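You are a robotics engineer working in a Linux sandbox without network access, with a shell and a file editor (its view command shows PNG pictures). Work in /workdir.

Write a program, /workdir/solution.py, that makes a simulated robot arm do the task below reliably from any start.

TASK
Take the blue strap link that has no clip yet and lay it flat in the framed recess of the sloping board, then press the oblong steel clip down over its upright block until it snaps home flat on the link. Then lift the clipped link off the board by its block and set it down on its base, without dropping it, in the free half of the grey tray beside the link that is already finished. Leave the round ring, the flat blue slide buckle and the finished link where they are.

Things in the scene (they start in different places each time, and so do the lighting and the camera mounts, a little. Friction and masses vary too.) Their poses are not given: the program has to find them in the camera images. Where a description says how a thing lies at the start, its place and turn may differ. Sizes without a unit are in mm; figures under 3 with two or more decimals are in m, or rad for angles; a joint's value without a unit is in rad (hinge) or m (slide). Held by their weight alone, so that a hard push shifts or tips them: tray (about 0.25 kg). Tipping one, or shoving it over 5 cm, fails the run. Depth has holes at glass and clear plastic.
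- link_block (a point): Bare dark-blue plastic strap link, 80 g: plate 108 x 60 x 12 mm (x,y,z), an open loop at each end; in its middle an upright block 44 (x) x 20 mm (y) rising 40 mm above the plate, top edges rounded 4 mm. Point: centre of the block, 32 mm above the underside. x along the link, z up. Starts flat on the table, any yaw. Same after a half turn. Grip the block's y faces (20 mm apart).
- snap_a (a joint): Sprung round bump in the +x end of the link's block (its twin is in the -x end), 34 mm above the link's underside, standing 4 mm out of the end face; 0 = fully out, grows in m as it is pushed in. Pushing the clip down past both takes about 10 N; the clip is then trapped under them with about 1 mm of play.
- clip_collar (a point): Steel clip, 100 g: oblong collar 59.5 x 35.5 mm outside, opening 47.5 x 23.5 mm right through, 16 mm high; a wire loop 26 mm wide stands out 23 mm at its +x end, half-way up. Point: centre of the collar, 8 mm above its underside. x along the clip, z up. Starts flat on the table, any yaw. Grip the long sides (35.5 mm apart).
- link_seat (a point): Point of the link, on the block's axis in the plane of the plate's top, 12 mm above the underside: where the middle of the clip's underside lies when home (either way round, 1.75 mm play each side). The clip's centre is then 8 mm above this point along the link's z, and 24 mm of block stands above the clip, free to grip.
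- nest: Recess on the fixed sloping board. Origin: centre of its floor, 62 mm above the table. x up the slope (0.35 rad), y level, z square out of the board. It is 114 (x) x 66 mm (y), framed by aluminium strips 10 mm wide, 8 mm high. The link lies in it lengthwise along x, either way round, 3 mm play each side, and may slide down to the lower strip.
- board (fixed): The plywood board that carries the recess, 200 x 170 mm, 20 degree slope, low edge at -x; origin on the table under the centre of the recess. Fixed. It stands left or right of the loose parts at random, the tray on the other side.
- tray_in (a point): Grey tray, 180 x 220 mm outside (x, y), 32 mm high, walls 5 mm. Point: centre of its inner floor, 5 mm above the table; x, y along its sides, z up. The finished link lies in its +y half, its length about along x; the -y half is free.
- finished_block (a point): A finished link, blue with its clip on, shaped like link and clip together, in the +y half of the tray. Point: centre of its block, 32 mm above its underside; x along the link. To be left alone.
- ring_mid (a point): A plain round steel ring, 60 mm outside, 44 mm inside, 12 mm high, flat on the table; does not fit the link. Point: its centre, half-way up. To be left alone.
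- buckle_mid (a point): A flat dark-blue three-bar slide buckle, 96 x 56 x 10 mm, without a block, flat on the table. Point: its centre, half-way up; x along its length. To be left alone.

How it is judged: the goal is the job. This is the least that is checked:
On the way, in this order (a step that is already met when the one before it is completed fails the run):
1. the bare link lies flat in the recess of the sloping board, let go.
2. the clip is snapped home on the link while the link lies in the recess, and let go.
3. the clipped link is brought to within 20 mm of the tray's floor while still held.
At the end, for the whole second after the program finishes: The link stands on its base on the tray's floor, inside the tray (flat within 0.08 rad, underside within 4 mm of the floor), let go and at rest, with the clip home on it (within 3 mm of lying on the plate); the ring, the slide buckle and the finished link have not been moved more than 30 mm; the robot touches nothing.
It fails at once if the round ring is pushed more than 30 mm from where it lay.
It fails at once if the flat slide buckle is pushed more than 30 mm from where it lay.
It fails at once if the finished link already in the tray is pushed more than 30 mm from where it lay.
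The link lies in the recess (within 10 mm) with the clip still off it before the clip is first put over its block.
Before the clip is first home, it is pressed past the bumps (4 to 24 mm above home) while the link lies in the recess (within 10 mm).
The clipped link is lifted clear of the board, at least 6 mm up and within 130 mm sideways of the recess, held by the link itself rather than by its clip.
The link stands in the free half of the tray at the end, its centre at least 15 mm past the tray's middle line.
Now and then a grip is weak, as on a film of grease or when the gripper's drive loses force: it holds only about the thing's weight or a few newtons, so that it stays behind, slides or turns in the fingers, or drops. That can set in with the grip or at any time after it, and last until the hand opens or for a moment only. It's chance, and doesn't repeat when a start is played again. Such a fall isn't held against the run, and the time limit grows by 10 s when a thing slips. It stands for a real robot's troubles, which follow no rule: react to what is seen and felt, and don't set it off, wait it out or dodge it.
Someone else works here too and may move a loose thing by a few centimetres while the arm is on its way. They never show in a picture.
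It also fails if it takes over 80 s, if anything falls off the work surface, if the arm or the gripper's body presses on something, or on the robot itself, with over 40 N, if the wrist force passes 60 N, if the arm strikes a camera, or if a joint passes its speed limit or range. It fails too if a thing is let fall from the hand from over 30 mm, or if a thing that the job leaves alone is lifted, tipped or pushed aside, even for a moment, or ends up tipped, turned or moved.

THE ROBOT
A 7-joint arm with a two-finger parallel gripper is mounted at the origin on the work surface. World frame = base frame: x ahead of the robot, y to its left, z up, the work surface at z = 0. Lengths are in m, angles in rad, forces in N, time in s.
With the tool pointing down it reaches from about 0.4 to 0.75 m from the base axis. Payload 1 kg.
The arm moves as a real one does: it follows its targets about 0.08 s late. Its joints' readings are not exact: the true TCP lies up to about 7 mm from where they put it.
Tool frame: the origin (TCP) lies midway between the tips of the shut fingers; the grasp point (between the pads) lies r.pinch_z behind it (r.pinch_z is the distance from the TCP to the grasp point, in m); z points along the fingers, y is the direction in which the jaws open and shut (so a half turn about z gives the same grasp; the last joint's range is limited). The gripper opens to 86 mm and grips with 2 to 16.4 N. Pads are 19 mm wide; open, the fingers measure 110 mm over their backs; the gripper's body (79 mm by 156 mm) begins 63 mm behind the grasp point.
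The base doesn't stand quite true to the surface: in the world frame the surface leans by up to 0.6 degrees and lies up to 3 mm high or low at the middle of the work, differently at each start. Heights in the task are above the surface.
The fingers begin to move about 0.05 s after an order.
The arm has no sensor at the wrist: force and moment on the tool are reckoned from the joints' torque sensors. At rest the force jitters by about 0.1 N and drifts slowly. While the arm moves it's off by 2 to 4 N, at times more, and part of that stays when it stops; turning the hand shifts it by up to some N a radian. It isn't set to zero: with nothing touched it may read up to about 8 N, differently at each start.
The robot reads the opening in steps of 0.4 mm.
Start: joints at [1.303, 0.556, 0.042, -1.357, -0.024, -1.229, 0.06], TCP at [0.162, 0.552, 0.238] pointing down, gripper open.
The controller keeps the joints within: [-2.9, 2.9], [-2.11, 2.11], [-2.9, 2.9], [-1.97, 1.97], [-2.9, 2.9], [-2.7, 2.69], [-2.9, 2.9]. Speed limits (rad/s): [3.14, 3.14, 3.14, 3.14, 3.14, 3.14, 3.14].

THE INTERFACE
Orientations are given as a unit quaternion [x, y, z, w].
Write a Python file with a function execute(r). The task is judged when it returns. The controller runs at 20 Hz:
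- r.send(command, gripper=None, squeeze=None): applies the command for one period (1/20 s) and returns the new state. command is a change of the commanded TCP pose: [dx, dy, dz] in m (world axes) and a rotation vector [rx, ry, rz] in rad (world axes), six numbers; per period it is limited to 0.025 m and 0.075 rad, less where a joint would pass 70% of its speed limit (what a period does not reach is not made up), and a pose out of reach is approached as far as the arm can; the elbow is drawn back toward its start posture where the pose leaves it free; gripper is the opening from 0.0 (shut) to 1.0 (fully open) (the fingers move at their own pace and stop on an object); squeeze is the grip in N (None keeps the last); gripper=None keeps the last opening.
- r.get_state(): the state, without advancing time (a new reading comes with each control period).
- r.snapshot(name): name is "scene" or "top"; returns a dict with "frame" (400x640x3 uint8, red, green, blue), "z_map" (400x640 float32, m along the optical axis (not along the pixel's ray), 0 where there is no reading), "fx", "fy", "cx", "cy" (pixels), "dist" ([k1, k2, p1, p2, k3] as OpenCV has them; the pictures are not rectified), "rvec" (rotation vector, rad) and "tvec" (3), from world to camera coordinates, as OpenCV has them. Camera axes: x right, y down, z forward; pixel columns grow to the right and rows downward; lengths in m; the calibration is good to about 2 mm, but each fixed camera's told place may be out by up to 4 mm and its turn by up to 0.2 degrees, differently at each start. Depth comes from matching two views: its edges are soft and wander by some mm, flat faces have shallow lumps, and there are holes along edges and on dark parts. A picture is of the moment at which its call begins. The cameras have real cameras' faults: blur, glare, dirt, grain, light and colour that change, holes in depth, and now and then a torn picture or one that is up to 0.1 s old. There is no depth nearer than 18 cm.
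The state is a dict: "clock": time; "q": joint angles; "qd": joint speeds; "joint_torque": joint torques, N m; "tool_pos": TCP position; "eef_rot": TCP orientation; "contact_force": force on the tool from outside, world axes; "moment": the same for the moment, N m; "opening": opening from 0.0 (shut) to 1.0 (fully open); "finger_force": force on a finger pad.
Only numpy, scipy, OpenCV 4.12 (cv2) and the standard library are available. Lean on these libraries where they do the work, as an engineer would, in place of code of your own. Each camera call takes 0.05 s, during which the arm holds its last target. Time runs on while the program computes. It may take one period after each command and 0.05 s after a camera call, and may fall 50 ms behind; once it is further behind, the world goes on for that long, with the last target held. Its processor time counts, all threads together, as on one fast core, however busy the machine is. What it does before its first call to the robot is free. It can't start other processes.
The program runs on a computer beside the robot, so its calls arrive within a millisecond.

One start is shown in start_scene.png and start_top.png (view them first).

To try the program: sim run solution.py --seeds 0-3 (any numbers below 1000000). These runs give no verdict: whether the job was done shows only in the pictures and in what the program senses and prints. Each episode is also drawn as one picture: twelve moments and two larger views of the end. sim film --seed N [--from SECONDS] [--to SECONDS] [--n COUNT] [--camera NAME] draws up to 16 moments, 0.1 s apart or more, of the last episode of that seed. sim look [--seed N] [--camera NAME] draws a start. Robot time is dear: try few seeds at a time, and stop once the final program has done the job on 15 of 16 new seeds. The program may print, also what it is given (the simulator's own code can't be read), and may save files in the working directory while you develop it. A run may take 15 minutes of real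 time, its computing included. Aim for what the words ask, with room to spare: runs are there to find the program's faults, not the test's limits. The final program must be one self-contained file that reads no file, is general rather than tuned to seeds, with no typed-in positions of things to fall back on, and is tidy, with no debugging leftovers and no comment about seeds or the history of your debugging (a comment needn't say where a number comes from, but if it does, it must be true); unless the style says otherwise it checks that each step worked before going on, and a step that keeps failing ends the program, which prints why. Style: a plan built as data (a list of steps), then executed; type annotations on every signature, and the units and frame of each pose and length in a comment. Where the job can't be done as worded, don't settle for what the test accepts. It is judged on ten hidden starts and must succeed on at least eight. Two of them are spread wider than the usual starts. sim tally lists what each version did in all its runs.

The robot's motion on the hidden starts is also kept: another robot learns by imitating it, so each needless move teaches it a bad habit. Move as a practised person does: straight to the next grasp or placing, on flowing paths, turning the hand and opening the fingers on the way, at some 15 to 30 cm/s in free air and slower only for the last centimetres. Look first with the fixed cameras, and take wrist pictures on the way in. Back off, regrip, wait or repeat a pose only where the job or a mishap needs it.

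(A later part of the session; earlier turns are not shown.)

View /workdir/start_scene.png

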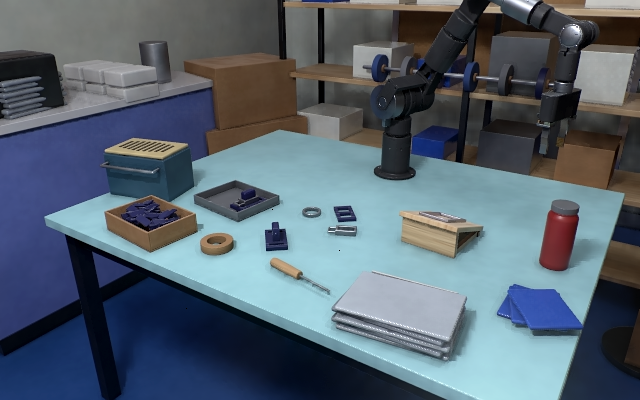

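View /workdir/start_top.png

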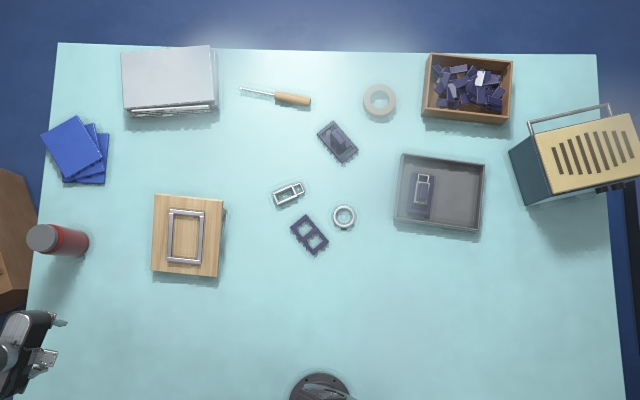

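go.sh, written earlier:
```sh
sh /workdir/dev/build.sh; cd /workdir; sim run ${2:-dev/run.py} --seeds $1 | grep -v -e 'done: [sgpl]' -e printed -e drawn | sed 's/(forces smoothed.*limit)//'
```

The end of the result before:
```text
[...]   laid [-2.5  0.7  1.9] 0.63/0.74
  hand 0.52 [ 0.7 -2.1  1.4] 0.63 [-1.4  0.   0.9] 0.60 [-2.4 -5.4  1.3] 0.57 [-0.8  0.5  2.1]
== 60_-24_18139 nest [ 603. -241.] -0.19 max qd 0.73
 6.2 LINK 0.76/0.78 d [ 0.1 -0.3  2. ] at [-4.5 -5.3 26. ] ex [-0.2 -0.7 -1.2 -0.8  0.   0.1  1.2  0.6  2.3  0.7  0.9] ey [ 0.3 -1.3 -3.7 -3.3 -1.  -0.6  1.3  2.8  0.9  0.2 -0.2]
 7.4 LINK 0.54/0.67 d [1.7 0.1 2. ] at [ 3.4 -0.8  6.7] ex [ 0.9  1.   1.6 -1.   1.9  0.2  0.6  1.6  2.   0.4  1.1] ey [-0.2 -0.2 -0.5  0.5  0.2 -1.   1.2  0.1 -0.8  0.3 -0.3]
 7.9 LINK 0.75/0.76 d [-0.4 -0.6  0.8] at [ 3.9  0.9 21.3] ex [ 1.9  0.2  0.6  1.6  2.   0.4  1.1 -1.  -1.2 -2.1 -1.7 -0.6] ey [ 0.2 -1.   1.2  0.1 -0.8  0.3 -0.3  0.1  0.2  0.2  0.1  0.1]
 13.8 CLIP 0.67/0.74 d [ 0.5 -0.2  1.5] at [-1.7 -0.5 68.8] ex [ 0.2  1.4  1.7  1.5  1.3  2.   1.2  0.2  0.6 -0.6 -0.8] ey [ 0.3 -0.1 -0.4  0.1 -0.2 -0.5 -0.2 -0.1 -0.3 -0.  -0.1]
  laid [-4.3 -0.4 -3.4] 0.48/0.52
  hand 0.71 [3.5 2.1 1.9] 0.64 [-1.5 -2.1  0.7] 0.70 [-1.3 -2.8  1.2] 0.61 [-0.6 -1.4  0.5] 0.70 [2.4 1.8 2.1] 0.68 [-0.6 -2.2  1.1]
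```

```bash
cd /workdir && wc -l dev/p*.py && cat dev/p5_job.py
```

```bash
cd /workdir && cat dev/p1_geom.py dev/p2_fit.py
```

```bash
cd /workdir && cat dev/p3_map.py dev/p4_arm.py; cat dev/rec.py; cat dev/go.sh; sim tally
```

```text
    0 dev/p0_head.py
  192 dev/p1_geom.py
  187 dev/p2_fit.py
   96 dev/p3_map.py
  187 dev/p4_arm.py
  566 dev/p5_job.py
 1228 total


# --------------------------------------------------------------------------- the job

@dataclass
class Part:
    """A loose thing; lengths in m."""
    name: str
    shape: Shape
    relief: Relief
    width: float = 0.0         # between the faces that are gripped
    grip_height: float = 0.0   # of the fingertips above its underside
    height: float = 0.0
    leeway: Sequence[float] = (0, 0, 0)        # how far off a grasp may be, along its own axes
    where: Pose = field(default_factory=pose)  # seen frame: where it last lay
    grip: Pose = field(default_factory=pose)   # hand frame, while it is held
    lost_at: Array | None = None               # seen frame: where it left the fingers


@dataclass(frozen=True)
class Zone:
    """A stretch of a guarded descent."""
    floor: float  # m above the goal at which it ends
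    speed: float  # m/s
    force: float  # N at which the descent stops


HALF = pose(turn=(0, 0, np.pi))
PLATE, CLIP_TOP, BLOCK_TOP = 12 * MM, 28 * MM, 52 * MM  # above the link's underside
PLAY = 3 * MM                                           # of the link in the recess, each side
PADS = pose((0, 0, 11.5 * MM))                          # hand frame: between the pads
FREE_SPOT = pose((0, -52 * MM, 5 * MM))                 # tray frame: middle of the free half's floor
ON_SURFACE = (5 * MM, 5 * MM, 0, 0, 0, 0.1)             # prior (m, rad): lies on a known plane
LEANING = (5 * MM, 5 * MM, 4 * MM, 0.08, 0.08, 0.1)     # prior (m, rad): may rest on something
GOOD_SUPPORT = 0.38

SET_LINK = [Zone(5 * MM, 0.03, 7), Zone(-6 * MM, 0.015, 6)]
PRESS_CLIP = [Zone(31 * MM, 0.03, 4.5), Zone(5 * MM, 0.035, 30), Zone(3 * MM, 0.015, 30), Zone(-7 * MM, 0.013, 10)]
PUSH_CLIP = [Zone(5 * MM, 0.035, 28), Zone(3 * MM, 0.015, 28), Zone(-6 * MM, 0.013, 10)]
SET_DOWN = [Zone(5 * MM, 0.03, 7), Zone(-15 * MM, 0.018, 5)]


def turned(where: Pose, yaws: Iterable[float]) -> list[Pose]:
    """`where` turned about its own z by each of `yaws` (rad)."""
    return [where @ pose(turn=(0, 0, yaw)) for yaw in yaws]


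def facing(where: Pose, like: Pose) -> Pose:
    """`where` or its half turn about z, whichever has its x axis nearer that of `like`."""
    return where if where[:3, 0] @ like[:3, 0] >= 0 else where @ HALF


def pitch_of(where: Pose) -> float:
    """Lean (rad) of the z axis of `where` about its parent's y."""
    return float(np.arctan2(where[0, 2], where[2, 2]))


def settle(views: Sequence[View], shape: Shape, starts: Sequence[Pose], reach: float,
           screens: Sequence[Placed] = ()) -> Fit:
    """Fit a thing that lies in the plane of `starts`, within `reach` (m) of one of them."""
    start = search(views, shape, starts, (reach, reach, 0), screens)
    return refine(views, [(shape, pose())], start, ON_SURFACE, screens)


class Job:
    """What is known of the scene, and the skills that the plan is made of."""

    def __init__(self, robot: Any) -> None:
        self.link = Part("link", LINK, LINK_RELIEF, 20 * MM, 24 * MM, BLOCK_TOP, (10 * MM, 13 * MM, 9 * MM))
        self.clip = Part("clip", CLIP, CLIP_RELIEF, 35.5 * MM, 4 * MM, 16 * MM, (6 * MM, 9 * MM, 2.7 * MM))
        self.clipped = Part("clipped link", CLIPPED_LINK, CLIPPED_RELIEF, 20 * MM, CLIP_TOP + 5 * MM,
                            BLOCK_TOP, (8 * MM, 13 * MM, 2.7 * MM))
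        self.tray = Part("tray", TRAY, TRAY_RELIEF)
        self.held: Part | None = None
        self.link_laid = False           # a link lies in the recess
        self.table = self.nest = pose()  # seen frame
        self.corrections = {"top": pose(), "scene": pose()}
        self.heights = np.zeros(MAP_CELLS, np.float32)  # mm above the table
        self.sightings: list[tuple[Array, Array]] = []  # places of the hand and its offsets there, m
        self.arm = Arm(robot)

    # ---- seeing

    def view(self, camera: str, count: int = 1) -> View:
        """A picture, or the median of several."""
        shots = [self.arm.look(camera) for _ in range(count)]
        shot = dict(shots[0])
        if count > 1:
            depths = np.array([each["z_map"] for each in shots])
            shot["z_map"] = (depths.sum(0) / np.maximum((depths > 0).sum(0), 1)).astype(np.float32)
            shot["frame"] = np.sort([each["frame"] for each in shots], axis=0)[count // 2]
        return View(shot, self.corrections[camera])

    def screens(self, hand: Pose) -> list[Placed]:
        """The hand at `hand` (seen frame), as shapes that hide things."""
        return [(HAND, hand), (fingers(round(self.arm.gap / (2 * MM)) * 2), hand)]

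    def see_hand(self) -> tuple[list[View], Pose]:
        """Picture the resting hand with both cameras and measure where it is (seen frame)."""
        for _ in range(3):
            before = self.arm.hand
            scene = self.view("scene")
            hand = moved(before, difference(self.arm.hand, before) / 2)
            views = [scene, self.view("top")]
            start = search(views, HAND, [shifted(hand, -self.arm.offset)], (16 * MM,) * 3)
            fit = refine(views, [(HAND, pose())], start, (5 * MM,) * 3 + (0,) * 3)
            if fit.support > GOOD_SUPPORT:
                self.arm.offset = self.arm.offset + (fit.where - hand)[:3, 3]
                self.sightings.append((fit.where[:3, 3], self.arm.offset))
                return views, fit.where
        return views, hand

    def see_held(self, knocked: bool = False) -> float:
        """Measure how the held part sits in the hand; return how well the pictures bear it out.

        Unless it was `knocked`, it takes clear evidence to believe that it has slid or swung.
        """
        views, hand = self.see_hand()
        part, pads, screens = self.held, hand @ PADS, self.screens(hand)
        between = inverse(PADS) @ part.grip
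        placed = [(part.shape, between)]
        fit = refine(views, placed, pads, (2 * MM, 1 * MM, 1.5 * MM, 0, 0.01, 0.005), screens)
        swung = [pads @ pose(turn=(0, pitch, 0)) @ between for pitch in np.arange(-7, 8) * 0.08]
        start = search(views, part.shape, swung, (9 * MM, 1.5 * MM, 15 * MM), screens) @ inverse(between)
        slipped = refine(views, placed, start, (4 * MM, 1 * MM, 4 * MM, 0, 0.08, 0.005), screens)
        if slipped.support > fit.support + (0.02 if knocked else 0.12):
            fit = slipped
        part.grip = inverse(hand) @ fit.where @ between
        return fit.support

    def find(self, part: Part, top: View, barred: Array, candidates: int) -> None:
        """Locate a part on the table: roughly in the height map, then by its edges."""
        yaws = np.add.outer((0, np.pi) if part is self.clip else (0,), (0, -0.09, 0.09)).ravel()
        fits = [(settle([top], part.shape, turned(rough, yaws), 9 * MM), misfit)
                for misfit, rough in part.relief.best(self.heights, self.table, barred, candidates)]
        fit, misfit = max(fits, key=lambda each: each[0].support - each[1])
        if misfit > 0.65:
            raise Setback(f"cannot find the {part.name}")
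        part.where = fit.where

    def align_scene_camera(self) -> None:
        """Correct the scene camera's told pose so that it shows things where the top one does."""
        self.corrections["scene"] = pose()
        scene = self.view("scene", 3)
        centre = inverse(scene.to_camera)  # the camera's axes, at the link
        centre[:3, 3] = self.link.where[:3, 3]
        things = [(LINK, self.link.where), (CLIP, self.clip.where), (NEST, self.nest)]
        shifts = [(search([scene], shape, [at], (13 * MM,) * 3) - at)[:3, 3] for shape, at in things]
        across = np.median(np.array(shifts) @ centre[:3, :2], axis=0)
        fit = refine([scene], [(shape, inverse(centre) @ at) for shape, at in things],
                     centre @ pose((*across, 0)), (5 * MM,) * 3 + (0.004,) * 3)
        if fit.support < 0.3:
            raise Setback("the two cameras do not agree")
        self.corrections["scene"] = fit.where @ inverse(centre)

    def follow(self, part: Part, views: Sequence[View], hand: Pose) -> bool:
        """Check whether someone has moved a part; if so, note its new place."""
        screens = self.screens(hand)
        stay = refine(views, [(part.shape, pose())], part.where, (1.5 * MM, 1.5 * MM, 0, 0, 0, 0.02), screens)
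        best = settle(views, part.shape, turned(part.where, np.arange(-5, 6) * 0.1), 55 * MM, screens)
        if best.support < max(GOOD_SUPPORT, stay.support + 0.08):
            return False
        part.where = best.where
        return True

    def in_recess(self, where: Pose) -> bool:
        """Whether a link at `where` (seen frame) lies flat in the recess."""
        error = difference(inverse(self.nest) @ facing(where, self.nest), pose())
        return bool((np.abs(error) < (6 * MM, 5 * MM, 3.5 * MM, 0.07, 0.05, 0.08)).all())

    def see_laid_link(self, views: Sequence[View], hand: Pose) -> None:
        """Measure where in the recess the link has come to rest."""
        screens = self.screens(hand)
        flat = settle(views, LINK, [self.nest], 5 * MM, screens)
        start = search(views, LINK, turned(above(self.nest, 4 * MM), (0, -0.1, 0.1)), (25 * MM, 15 * MM, 4 * MM), screens)
        askew = refine(views, [(LINK, pose())], start, LEANING, screens)
        if askew.support > flat.support + 0.08 and not self.in_recess(askew.where):
            self.link.where, self.link_laid = askew.where, False
            raise Setback("the link no longer lies in the recess", "grasp the link")
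        left = (inverse(self.nest) @ self.link.where)[1, 3]  # m: across the slope, where it was let go
        x, y, _ = apply(inverse(self.nest), flat.where[:3, 3])
        x = -PLAY if x < -PLAY / 2 else min(x, PLAY)  # most often it slides down to the lower strip
        self.link.where = self.nest @ pose((x, np.clip((left + y) / 2, -PLAY, PLAY), 0))

    def surface_under(self, where: Pose) -> Pose:
        """The level pose `where` (seen frame) set on what lies there: board, tray or table."""
        board = self.nest @ inverse(BOARD_TO_NEST)
        x, y, _ = apply(inverse(board), where[:3, 3])
        if within(0.094, 0.085)(x, y):
            return self.nest @ pose((x / np.cos(SLOPE), y, 4 * MM), (0, 0, yaw_of(where) - yaw_of(board)))
        return above(where, 5 * MM * within(0.085, 0.105)(*apply(inverse(self.tray.where), where[:3, 3])[:2]))

    def find_again(self, part: Part) -> None:
        """Locate a part that slipped out of the fingers."""
        arm = self.arm
        arm.gap_order = 60 * MM
        arm.brake()
        if np.linalg.norm((part.lost_at - part.where[:3, 3])[:2]) < 45 * MM:  # it hardly left its place
            fit = settle([self.view("scene"), self.view("top")], part.shape,
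                         turned(part.where, np.arange(-3, 4) * 0.1), 30 * MM, self.screens(arm.hand))
            if fit.support > 0.45:
                part.where, part.lost_at = fit.where, None
                return
        bearing = min(np.arctan2(part.lost_at[1], part.lost_at[0]) + 0.55, 1.35)
        aside = pose((0.52 * np.cos(bearing), 0.52 * np.sin(bearing), 0.19), (0, 0, bearing / 2))
        self.travel(aside, 30 * MM, 0, 0)  # out of the top camera's way
        views = [self.view("top", 3), self.view("scene")]
        fresh = height_map(cloud(views[0]), self.table) - self.heights
        x, y = cell_centres(pose(part.lost_at))
        fits = []
        for misfit, rough in part.relief.best(np.clip(fresh, -5, 70), self.table, np.hypot(x, y) > 0.25, 3):
            starts = turned(self.surface_under(rough), np.add.outer((0, np.pi), np.arange(-2, 3) * 0.1).ravel())
            flat = settle(views, part.shape, starts, 27 * MM)
            leaning = refine(views, [(part.shape, pose())], flat.where, LEANING)
            fits.append((leaning if leaning.support > flat.support + 0.04 else flat, misfit))
        fit, _ = max(fits, key=lambda each: each[0].support - each[1] / 2)
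        if fit.support < 0.35:
            raise Setback(f"the {part.name} does not lie flat anywhere in sight")
        part.where, part.lost_at = fit.where, None

    # ---- moving

    def check_hold(self) -> None:
        part = self.held
        if part is not None and self.arm.gap < part.width - 4 * MM:
            part.lost_at, self.held = self.arm.hand[:3, 3], None
            raise Setback(f"the {part.name} slipped out of the fingers", f"grasp the {part.name}")

    def route(self, start: Array, end: Array) -> list[Array]:
        """Corners (m, seen frame) of the lowest taut line from `start` to `end` that clears everything."""
        heights = np.minimum(cv2.medianBlur(self.heights, 3), 130)  # anything taller is the arm itself
        if self.link_laid:
            heights[within(0.022, 0.012)(*cell_centres(above(self.nest, BLOCK_TOP)))] = 118
        radius, hang = (65 * MM, -self.held.grip[2, 3]) if self.held else (45 * MM, 0.0)
        disc = cv2.getStructuringElement(cv2.MORPH_ELLIPSE, (2 * round(radius / CELL) + 1,) * 2)
        line = np.linspace(start, end, 25)
        ground = ndimage.map_coordinates(cv2.dilate(heights, disc), ((line[:, :2] - MAP_CORNER) / CELL).T, order=0)
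        line[:, 2] = np.maximum(line[:, 2], ground * MM + hang + 22 * MM)
        corners = [0]
        while corners[-1] < len(line) - 1:
            rise = (line[corners[-1] + 1:, 2] - line[corners[-1], 2]) / np.arange(1, len(line) - corners[-1])
            corners.append(len(line) - 1 - int((rise[::-1] > rise.max() - 4e-4).argmax()))
        return list(line[corners])

    def upward(self, where: Pose, least: float, clear: Array) -> Array:
        """The point on the z axis of `where`, at least `least` (m) up, that is as high as `clear`."""
        return above(where, max(least, (clear[2] - where[2, 3]) / where[2, 2]))[:3, 3]

    def expect(self, goal: Pose) -> None:
        """Take the hand's offset to be as it was measured nearest `goal`."""
        if self.sightings:
            places, offsets = np.array(self.sightings).transpose(1, 0, 2)
            weights = (((places - goal[:3, 3]) ** 2).sum(1) + 0.05**2) ** -2
            self.arm.offset = np.average(offsets, 0, weights)

    def travel(self, goal: Pose, rise: float, drop: float, straight: float,
               watch: Callable[[str], Pose | None] | None = None,
               looks: Sequence[tuple[float, str]] = ()) -> None:
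        """Leave along the fingers by `rise`, fly over, and come down on `goal` by `drop` (m).

        The last `straight` (m) of the way is straight. `looks` lists distances still to go (m)
        at which `watch` is called with a camera's name; it returns a new goal if there is one.
        """
        arm, looks = self.arm, list(looks)
        corners = self.route(above(arm.aim, rise)[:3, 3], above(goal, drop)[:3, 3])
        corners[0], corners[-1] = self.upward(arm.aim, rise, corners[0]), self.upward(goal, drop, corners[-1])
        offset = arm.offset
        self.expect(goal)
        corners[0] = corners[0] + arm.offset - offset
        path, time = Path(arm.aim, corners, goal, 0, (rise / 2, straight)), 0.0
        usual, begun, pace = None, arm.clock, 1.0
        while time < path.times[-1]:
            pace = arm.pace(pace)
            time += pace * PERIOD
            arm.step(path.at(time))
            self.check_hold()
            if arm.clock - begun > 0.35:  # by now clear of whatever the hand was touching
                force = (arm.forces[-1] + arm.forces[-2]) / 2
                usual = force if usual is None else 0.9 * usual + 0.1 * force
                if np.linalg.norm(force - usual) > 12:
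                    arm.step(above(arm.hand, 3 * MM))
                    raise Setback("the hand ran into something")
            if looks and path.left(time) < looks[0][0]:
                changed = watch(looks.pop(0)[1])
                if changed is not None:
                    velocity, goal = pace * path.velocity(time), changed
                    ahead = arm.aim[:3, 3] + velocity * (0.14, 0.14, 0.07)
                    height = np.clip((ahead - goal[:3, 3]) @ goal[:3, 2], straight + 12 * MM, drop)
                    corners = [ahead, above(goal, height)[:3, 3]]
                    if path.left(time) > 0.15:
                        corners = self.route(*corners)
                    path, time = Path(arm.aim, corners, goal, np.linalg.norm(velocity), (0, straight)), 0.0

    def glide(self, goal: Pose) -> None:
        """Move the hand straight to `goal`, and see that it reaches that height."""
        path = Path(self.arm.aim, [], goal)
        for time in np.arange(PERIOD, path.times[-1] + 0.6, PERIOD):
            self.arm.step(path.at(time))
            self.check_hold()
            if time > path.times[-1] and abs((inverse(goal) @ self.arm.hand)[2, 3]) < 1.5 * MM:
                break

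    def descend(self, goal: Pose, gate: float, zones: Sequence[Zone]) -> float:
        """Go down the z axis of `goal` until a zone's force is felt; return the height (m) there.

        Round the height `gate` (m) the hand slows to a crawl while it is off that axis.
        """
        arm, axis = self.arm, goal[:3, 2]
        height = (inverse(goal) @ arm.aim)[2, 3]
        aside = difference(arm.aim, above(goal, height))
        blend = max(0.2, np.linalg.norm(aside[:3]) / 0.025, np.linalg.norm(aside[3:]) / 0.3)  # s
        rest, speed, start = np.mean(arm.forces, 0), 0.0, arm.clock
        while True:
            local = inverse(goal) @ arm.hand
            now = local[2, 3]
            zone = next((zone for zone in zones if now > zone.floor), None)
            push = ((arm.forces[-1] + arm.forces[-2]) / 2 - rest) @ axis
            if zone is None or push > zone.force or height < now - 12 * MM:
                arm.relax()
                return now
            share = min(1.0, (arm.clock - start + PERIOD) / blend)
            wanted = next((zone for zone in zones if height > zone.floor), zones[-1]).speed
            if now > gate:
                rest = 0.8 * rest + 0.2 * arm.forces[-1]
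            if gate - 2 * MM < height < gate + 4 * MM and arm.clock - start < blend + 2:
                wanted *= np.interp(np.hypot(*local[:2, 3]), (1.2 * MM, 2 * MM), (1, 0.08))
            speed = min(wanted, speed + 0.3 * PERIOD)
            height -= speed * PERIOD
            arm.step(moved(above(goal, height), aside * (1 - share * share * (3 - 2 * share))), touching=True)
            self.check_hold()

    def levelled_grip(self) -> Pose:
        """The held part's pose in the hand once it has swung back square between the pads."""
        return PADS @ pose(turn=(0, -pitch_of(self.held.grip), 0)) @ inverse(PADS) @ self.held.grip

    def hand_for(self, target: Pose, levelled: bool = True) -> Pose:
        """Hand pose that puts the held part at `target` (seen frame), either way round.

        With `levelled`, a part that has swung in the fingers is left to swing back as it lands.
        """
        grip = self.levelled_grip() if levelled else self.held.grip
        return facing(target, target @ grip) @ inverse(grip)

    # ---- skills

    def take(self, part: Part) -> None:
        """Close the fingers on a part and note how it sits between them."""
        self.arm.close()
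        if abs(self.arm.gap - part.width) > 3 * MM:
            gap = self.arm.gap
            self.arm.open(60 * MM)
            raise Setback(f"the fingers closed to {gap / MM:.0f} mm on the {part.name}")
        seen = inverse(self.arm.hand) @ part.where
        part.grip = pose((seen[0, 3], 0, seen[2, 3])) @ facing(pose(), seen)
        self.held = part

    def release(self, gap: float) -> None:
        """Open the fingers to `gap` (m) and note where the part was left."""
        self.held.where, self.held = self.arm.hand @ self.held.grip, None
        self.arm.open(gap)

    def grasp(self, part: Part) -> None:
        """Fly to a part and grip it the way round that leaves the least turning to do."""
        arm = self.arm
        if part.lost_at is not None:
            self.find_again(part)
        bearing = np.arctan2(part.where[1, 3], part.where[0, 3])
        way = min(turned(part.where, (0, np.pi)), key=lambda at: (
            abs(yaw_of(at) - yaw_of(arm.aim)) + abs(yaw_of(at) - yaw_of(self.nest))
            + 10 * (abs(yaw_of(at) - bearing) > 2.3)))  # the last joint's range

        def goal() -> Pose:
            return above(facing(part.where, way), part.grip_height)

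        def watch(camera: str) -> Pose | None:
            hand = arm.hand
            return goal() if self.follow(part, [self.view(camera)], hand) else None

        arm.gap_order = 60 * MM
        clear = part.height - part.grip_height + 5 * MM  # m: the fingertips are then above the part
        if np.linalg.norm(difference(arm.aim, goal())[:2]) > 0.07:
            self.travel(goal(), 0 if arm.aim[2, 3] > 0.18 else 50 * MM, clear + 50 * MM, clear, watch,
                        [(0.22, "top"), (clear + 60 * MM, "scene")])
        else:
            self.travel(goal(), np.clip(clear + 10 * MM - (inverse(goal()) @ arm.aim)[2, 3], 0, 0.05), clear + 10 * MM, clear)
        views, hand = self.see_hand()
        self.follow(part, views, hand)
        if part is self.clip:
            self.see_laid_link(views, hand)
        miss = np.abs(difference(inverse(goal()) @ arm.hand, pose()))
        if miss[1] > (arm.gap - part.width) / 2 + 2 * MM or miss[0] > 25 * MM or miss[5] > 0.25:
            raise Setback(f"the {part.name} is not between the fingers")
        if (miss[:3] > part.leeway).any():
            self.glide(goal())
        self.take(part)

    def put_back(self, why: str) -> None:
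        """Return the held part to where it was picked up, to be gripped afresh."""
        part, place = self.held, self.held.where
        goal = self.hand_for(place)
        if abs(yaw_of(goal) - yaw_of(self.nest)) > np.pi / 2:
            goal = self.hand_for(place @ HALF)
        self.travel(above(goal, 30 * MM), 30 * MM, 30 * MM, 10 * MM)
        self.descend(goal, 30 * MM, SET_DOWN)
        self.release(60 * MM)
        part.where, part.lost_at = facing(place, part.where), self.arm.hand[:3, 3]
        raise Setback(why, f"grasp the {part.name}")

    def survey(self) -> None:
        """Find everything from above, then line the scene camera up with the top one."""
        top = self.view("top", 3)
        points = cloud(top)
        self.table = table_under(points)
        self.heights = height_map(points, self.table)
        barred = np.abs(np.hypot(*cell_centres(pose())) - 0.575) > 0.27  # out of reach
        misfit, board = BOARD_RELIEF.best(self.heights, self.table, barred)[0]
        if misfit > 0.2:
            raise Setback("cannot find the board")
        starts = [start @ BOARD_TO_NEST for start in turned(board, np.arange(-3, 4) * 0.035)]
        board = search([top], NEST, starts, (14 * MM, 14 * MM, 0)) @ inverse(BOARD_TO_NEST)
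        board = self.table @ pose((*apply(inverse(self.table), board[:3, 3])[:2], 0), (0, 0, yaw_of(board)))
        board = refine([top], [(NEST, BOARD_TO_NEST)], board, ON_SURFACE).where
        self.nest = board @ BOARD_TO_NEST
        barred |= within(0.1, 0.09)(*cell_centres(board))
        self.find(self.tray, top, barred, 1)
        x, y = cell_centres(self.tray.where)
        inside = within(0.08, 0.1)(x, y)
        if self.heights[inside & (y < 0)].mean() > self.heights[inside & (y > 0)].mean():
            self.tray.where = self.tray.where @ HALF  # the finished link marks the +y half
        barred |= within(0.1, 0.12)(x, y)
        self.find(self.link, top, barred, 1)
        self.find(self.clip, top, barred | within(0.06, 0.04)(*cell_centres(self.link.where)), 3)
        self.align_scene_camera()
        self.footprints = {"link": within(0.064, 0.04)(*cell_centres(self.link.where)),
                           "clip": within(0.05, 0.028)(*cell_centres(self.clip.where @ pose((0.011, 0, 0))))}

    def grasp_link(self) -> None:
        self.grasp(self.link)
        self.heights[self.footprints["link"]] = 0

    def lay_link(self) -> None:
        """Lay the link in the recess, shifting the aim a little each time it lands on a strip."""
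        hover = 22 * MM
        self.travel(above(self.hand_for(self.nest), hover), 35 * MM, 38 * MM, 12 * MM)
        shifts = [(0, 0), (0, 0), (1.7 * MM, 1.7 * MM), (-1.7 * MM, -1.7 * MM)]  # nest frame
        for attempt in range(len(shifts)):
            self.see_held(knocked=attempt > 0)
            height = self.descend(self.hand_for(self.nest @ pose((*shifts[attempt], 0))), 11 * MM, SET_LINK)
            print("link stop", height / MM)
            self.link.grip = self.levelled_grip()
            seated = abs(height) < 2.5 * MM
            if not seated:
                self.see_held(knocked=True)
                seated = self.in_recess(self.arm.hand @ self.link.grip)
            if seated:
                self.release(60 * MM)
                self.link_laid = True
                return
            landed = (inverse(self.nest) @ self.arm.hand @ self.link.grip)[:2, 3]
            shifts[1] = -1.2 * MM * landed / np.linalg.norm(landed)
            self.glide(above(self.hand_for(self.nest), hover))
        self.put_back("the link keeps landing on the strips")

    def grasp_clip(self) -> None:
        self.grasp(self.clip)
        self.heights[self.footprints["clip"]] = 0

    def press_clip(self) -> None:
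        """Thread the clip over the block and press it past the bumps down to the plate."""
        seat = above(facing(self.link.where, self.nest), PLATE)
        entry = BLOCK_TOP - PLATE
        self.travel(above(self.hand_for(seat), entry + 13 * MM), 35 * MM, 35 * MM, 12 * MM)
        for attempt, shift in enumerate([(0.6 * MM, 0), (2 * MM, 1 * MM), (-1 * MM, -1 * MM)]):  # link frame
            support = self.see_held(knocked=attempt > 0)
            if support < 0.25 or abs(pitch_of(self.clip.grip)) > 0.4:
                self.put_back("the clip has turned in the fingers")
            goal = self.hand_for(seat @ pose((*shift, 0)), levelled=abs(pitch_of(self.clip.grip)) < 0.06)
            height = self.descend(goal, entry + 3 * MM, PRESS_CLIP)
            print("clip stop", height / MM)
            if height < 28 * MM:
                self.release(50 * MM)
                self.clipped.where = self.link.where
                return
            self.glide(above(goal, entry + 12 * MM))
        self.put_back("the clip keeps catching on the block")

    def grasp_clipped(self) -> None:
        """Grip the block above the clip. The fingers close that far only if the clip is home."""
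        arm, part = self.arm, self.clipped
        if part.lost_at is not None or not self.link_laid:
            self.grasp(part)
            return
        link = facing(part.where, self.nest)
        self.glide(above(link, part.grip_height))
        try:
            self.take(part)
        except Setback:
            arm.gap_order = 50 * MM
            self.glide(above(link, BLOCK_TOP + 10 * MM))
            arm.gap_order = 25 * MM  # the fingertips straddle the block and bear on the clip
            self.glide(above(link, BLOCK_TOP + 6 * MM))
            self.descend(above(link, CLIP_TOP), BLOCK_TOP + 4 * MM - CLIP_TOP, PUSH_CLIP)
            arm.gap_order = 40 * MM
            raise Setback("the clip was not home, so it was pushed down") from None

    def set_down(self) -> None:
        """Carry the clipped link to the free half of the tray and stand it there."""
        hover = 14 * MM

        def goal() -> Pose:
            return self.hand_for(facing(self.tray.where @ FREE_SPOT, self.nest))

        def watch(camera: str) -> Pose | None:
            hand = self.arm.hand
            return above(goal(), hover) if self.follow(self.tray, [self.view(camera)], hand) else None

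        self.link_laid = False
        self.travel(above(goal(), hover), 40 * MM, 55 * MM, 25 * MM, watch, [(0.2, "top")])
        height = self.descend(goal(), hover, SET_DOWN)
        print("tray stop", height / MM)
        if height < -14 * MM:
            raise Setback("the link did not touch the tray's floor")
        self.release(42 * MM)

    def withdraw(self) -> None:
        self.glide(above(self.arm.aim, 55 * MM))


@dataclass(frozen=True)
class Step:
    name: str
    action: Callable[[Job], None]


PLAN = [
    Step("survey the table", Job.survey),
    Step("grasp the link", Job.grasp_link),
    Step("lay the link in the recess", Job.lay_link),
    Step("grasp the clip", Job.grasp_clip),
    Step("press the clip home", Job.press_clip),
    Step("grasp the clipped link", Job.grasp_clipped),
    Step("set it down in the tray", Job.set_down),
    Step("withdraw", Job.withdraw),
]
TRIES = 4  # failures of one step after which the program ends


def execute(r: Any) -> None:
    """Carry out the plan, going back to the step that a setback names."""
    job = Job(r)
    names = [step.name for step in PLAN]
    failures = dict.fromkeys(names, 0)
    index = 0
    while index < len(PLAN):
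        step = PLAN[index]
        try:
            step.action(job)
            print(f"{job.arm.clock:5.1f} s  done: {step.name}")
            index += 1
        except Setback as setback:
            print(f"{job.arm.clock:5.1f} s  could not {step.name}: {setback}")
            failures[step.name] += 1
            if failures[step.name] == TRIES:
                print(f"Giving up: '{step.name}' failed {TRIES} times, last because {setback}.")
                return
            index = names.index(setback.resume or step.name)
```

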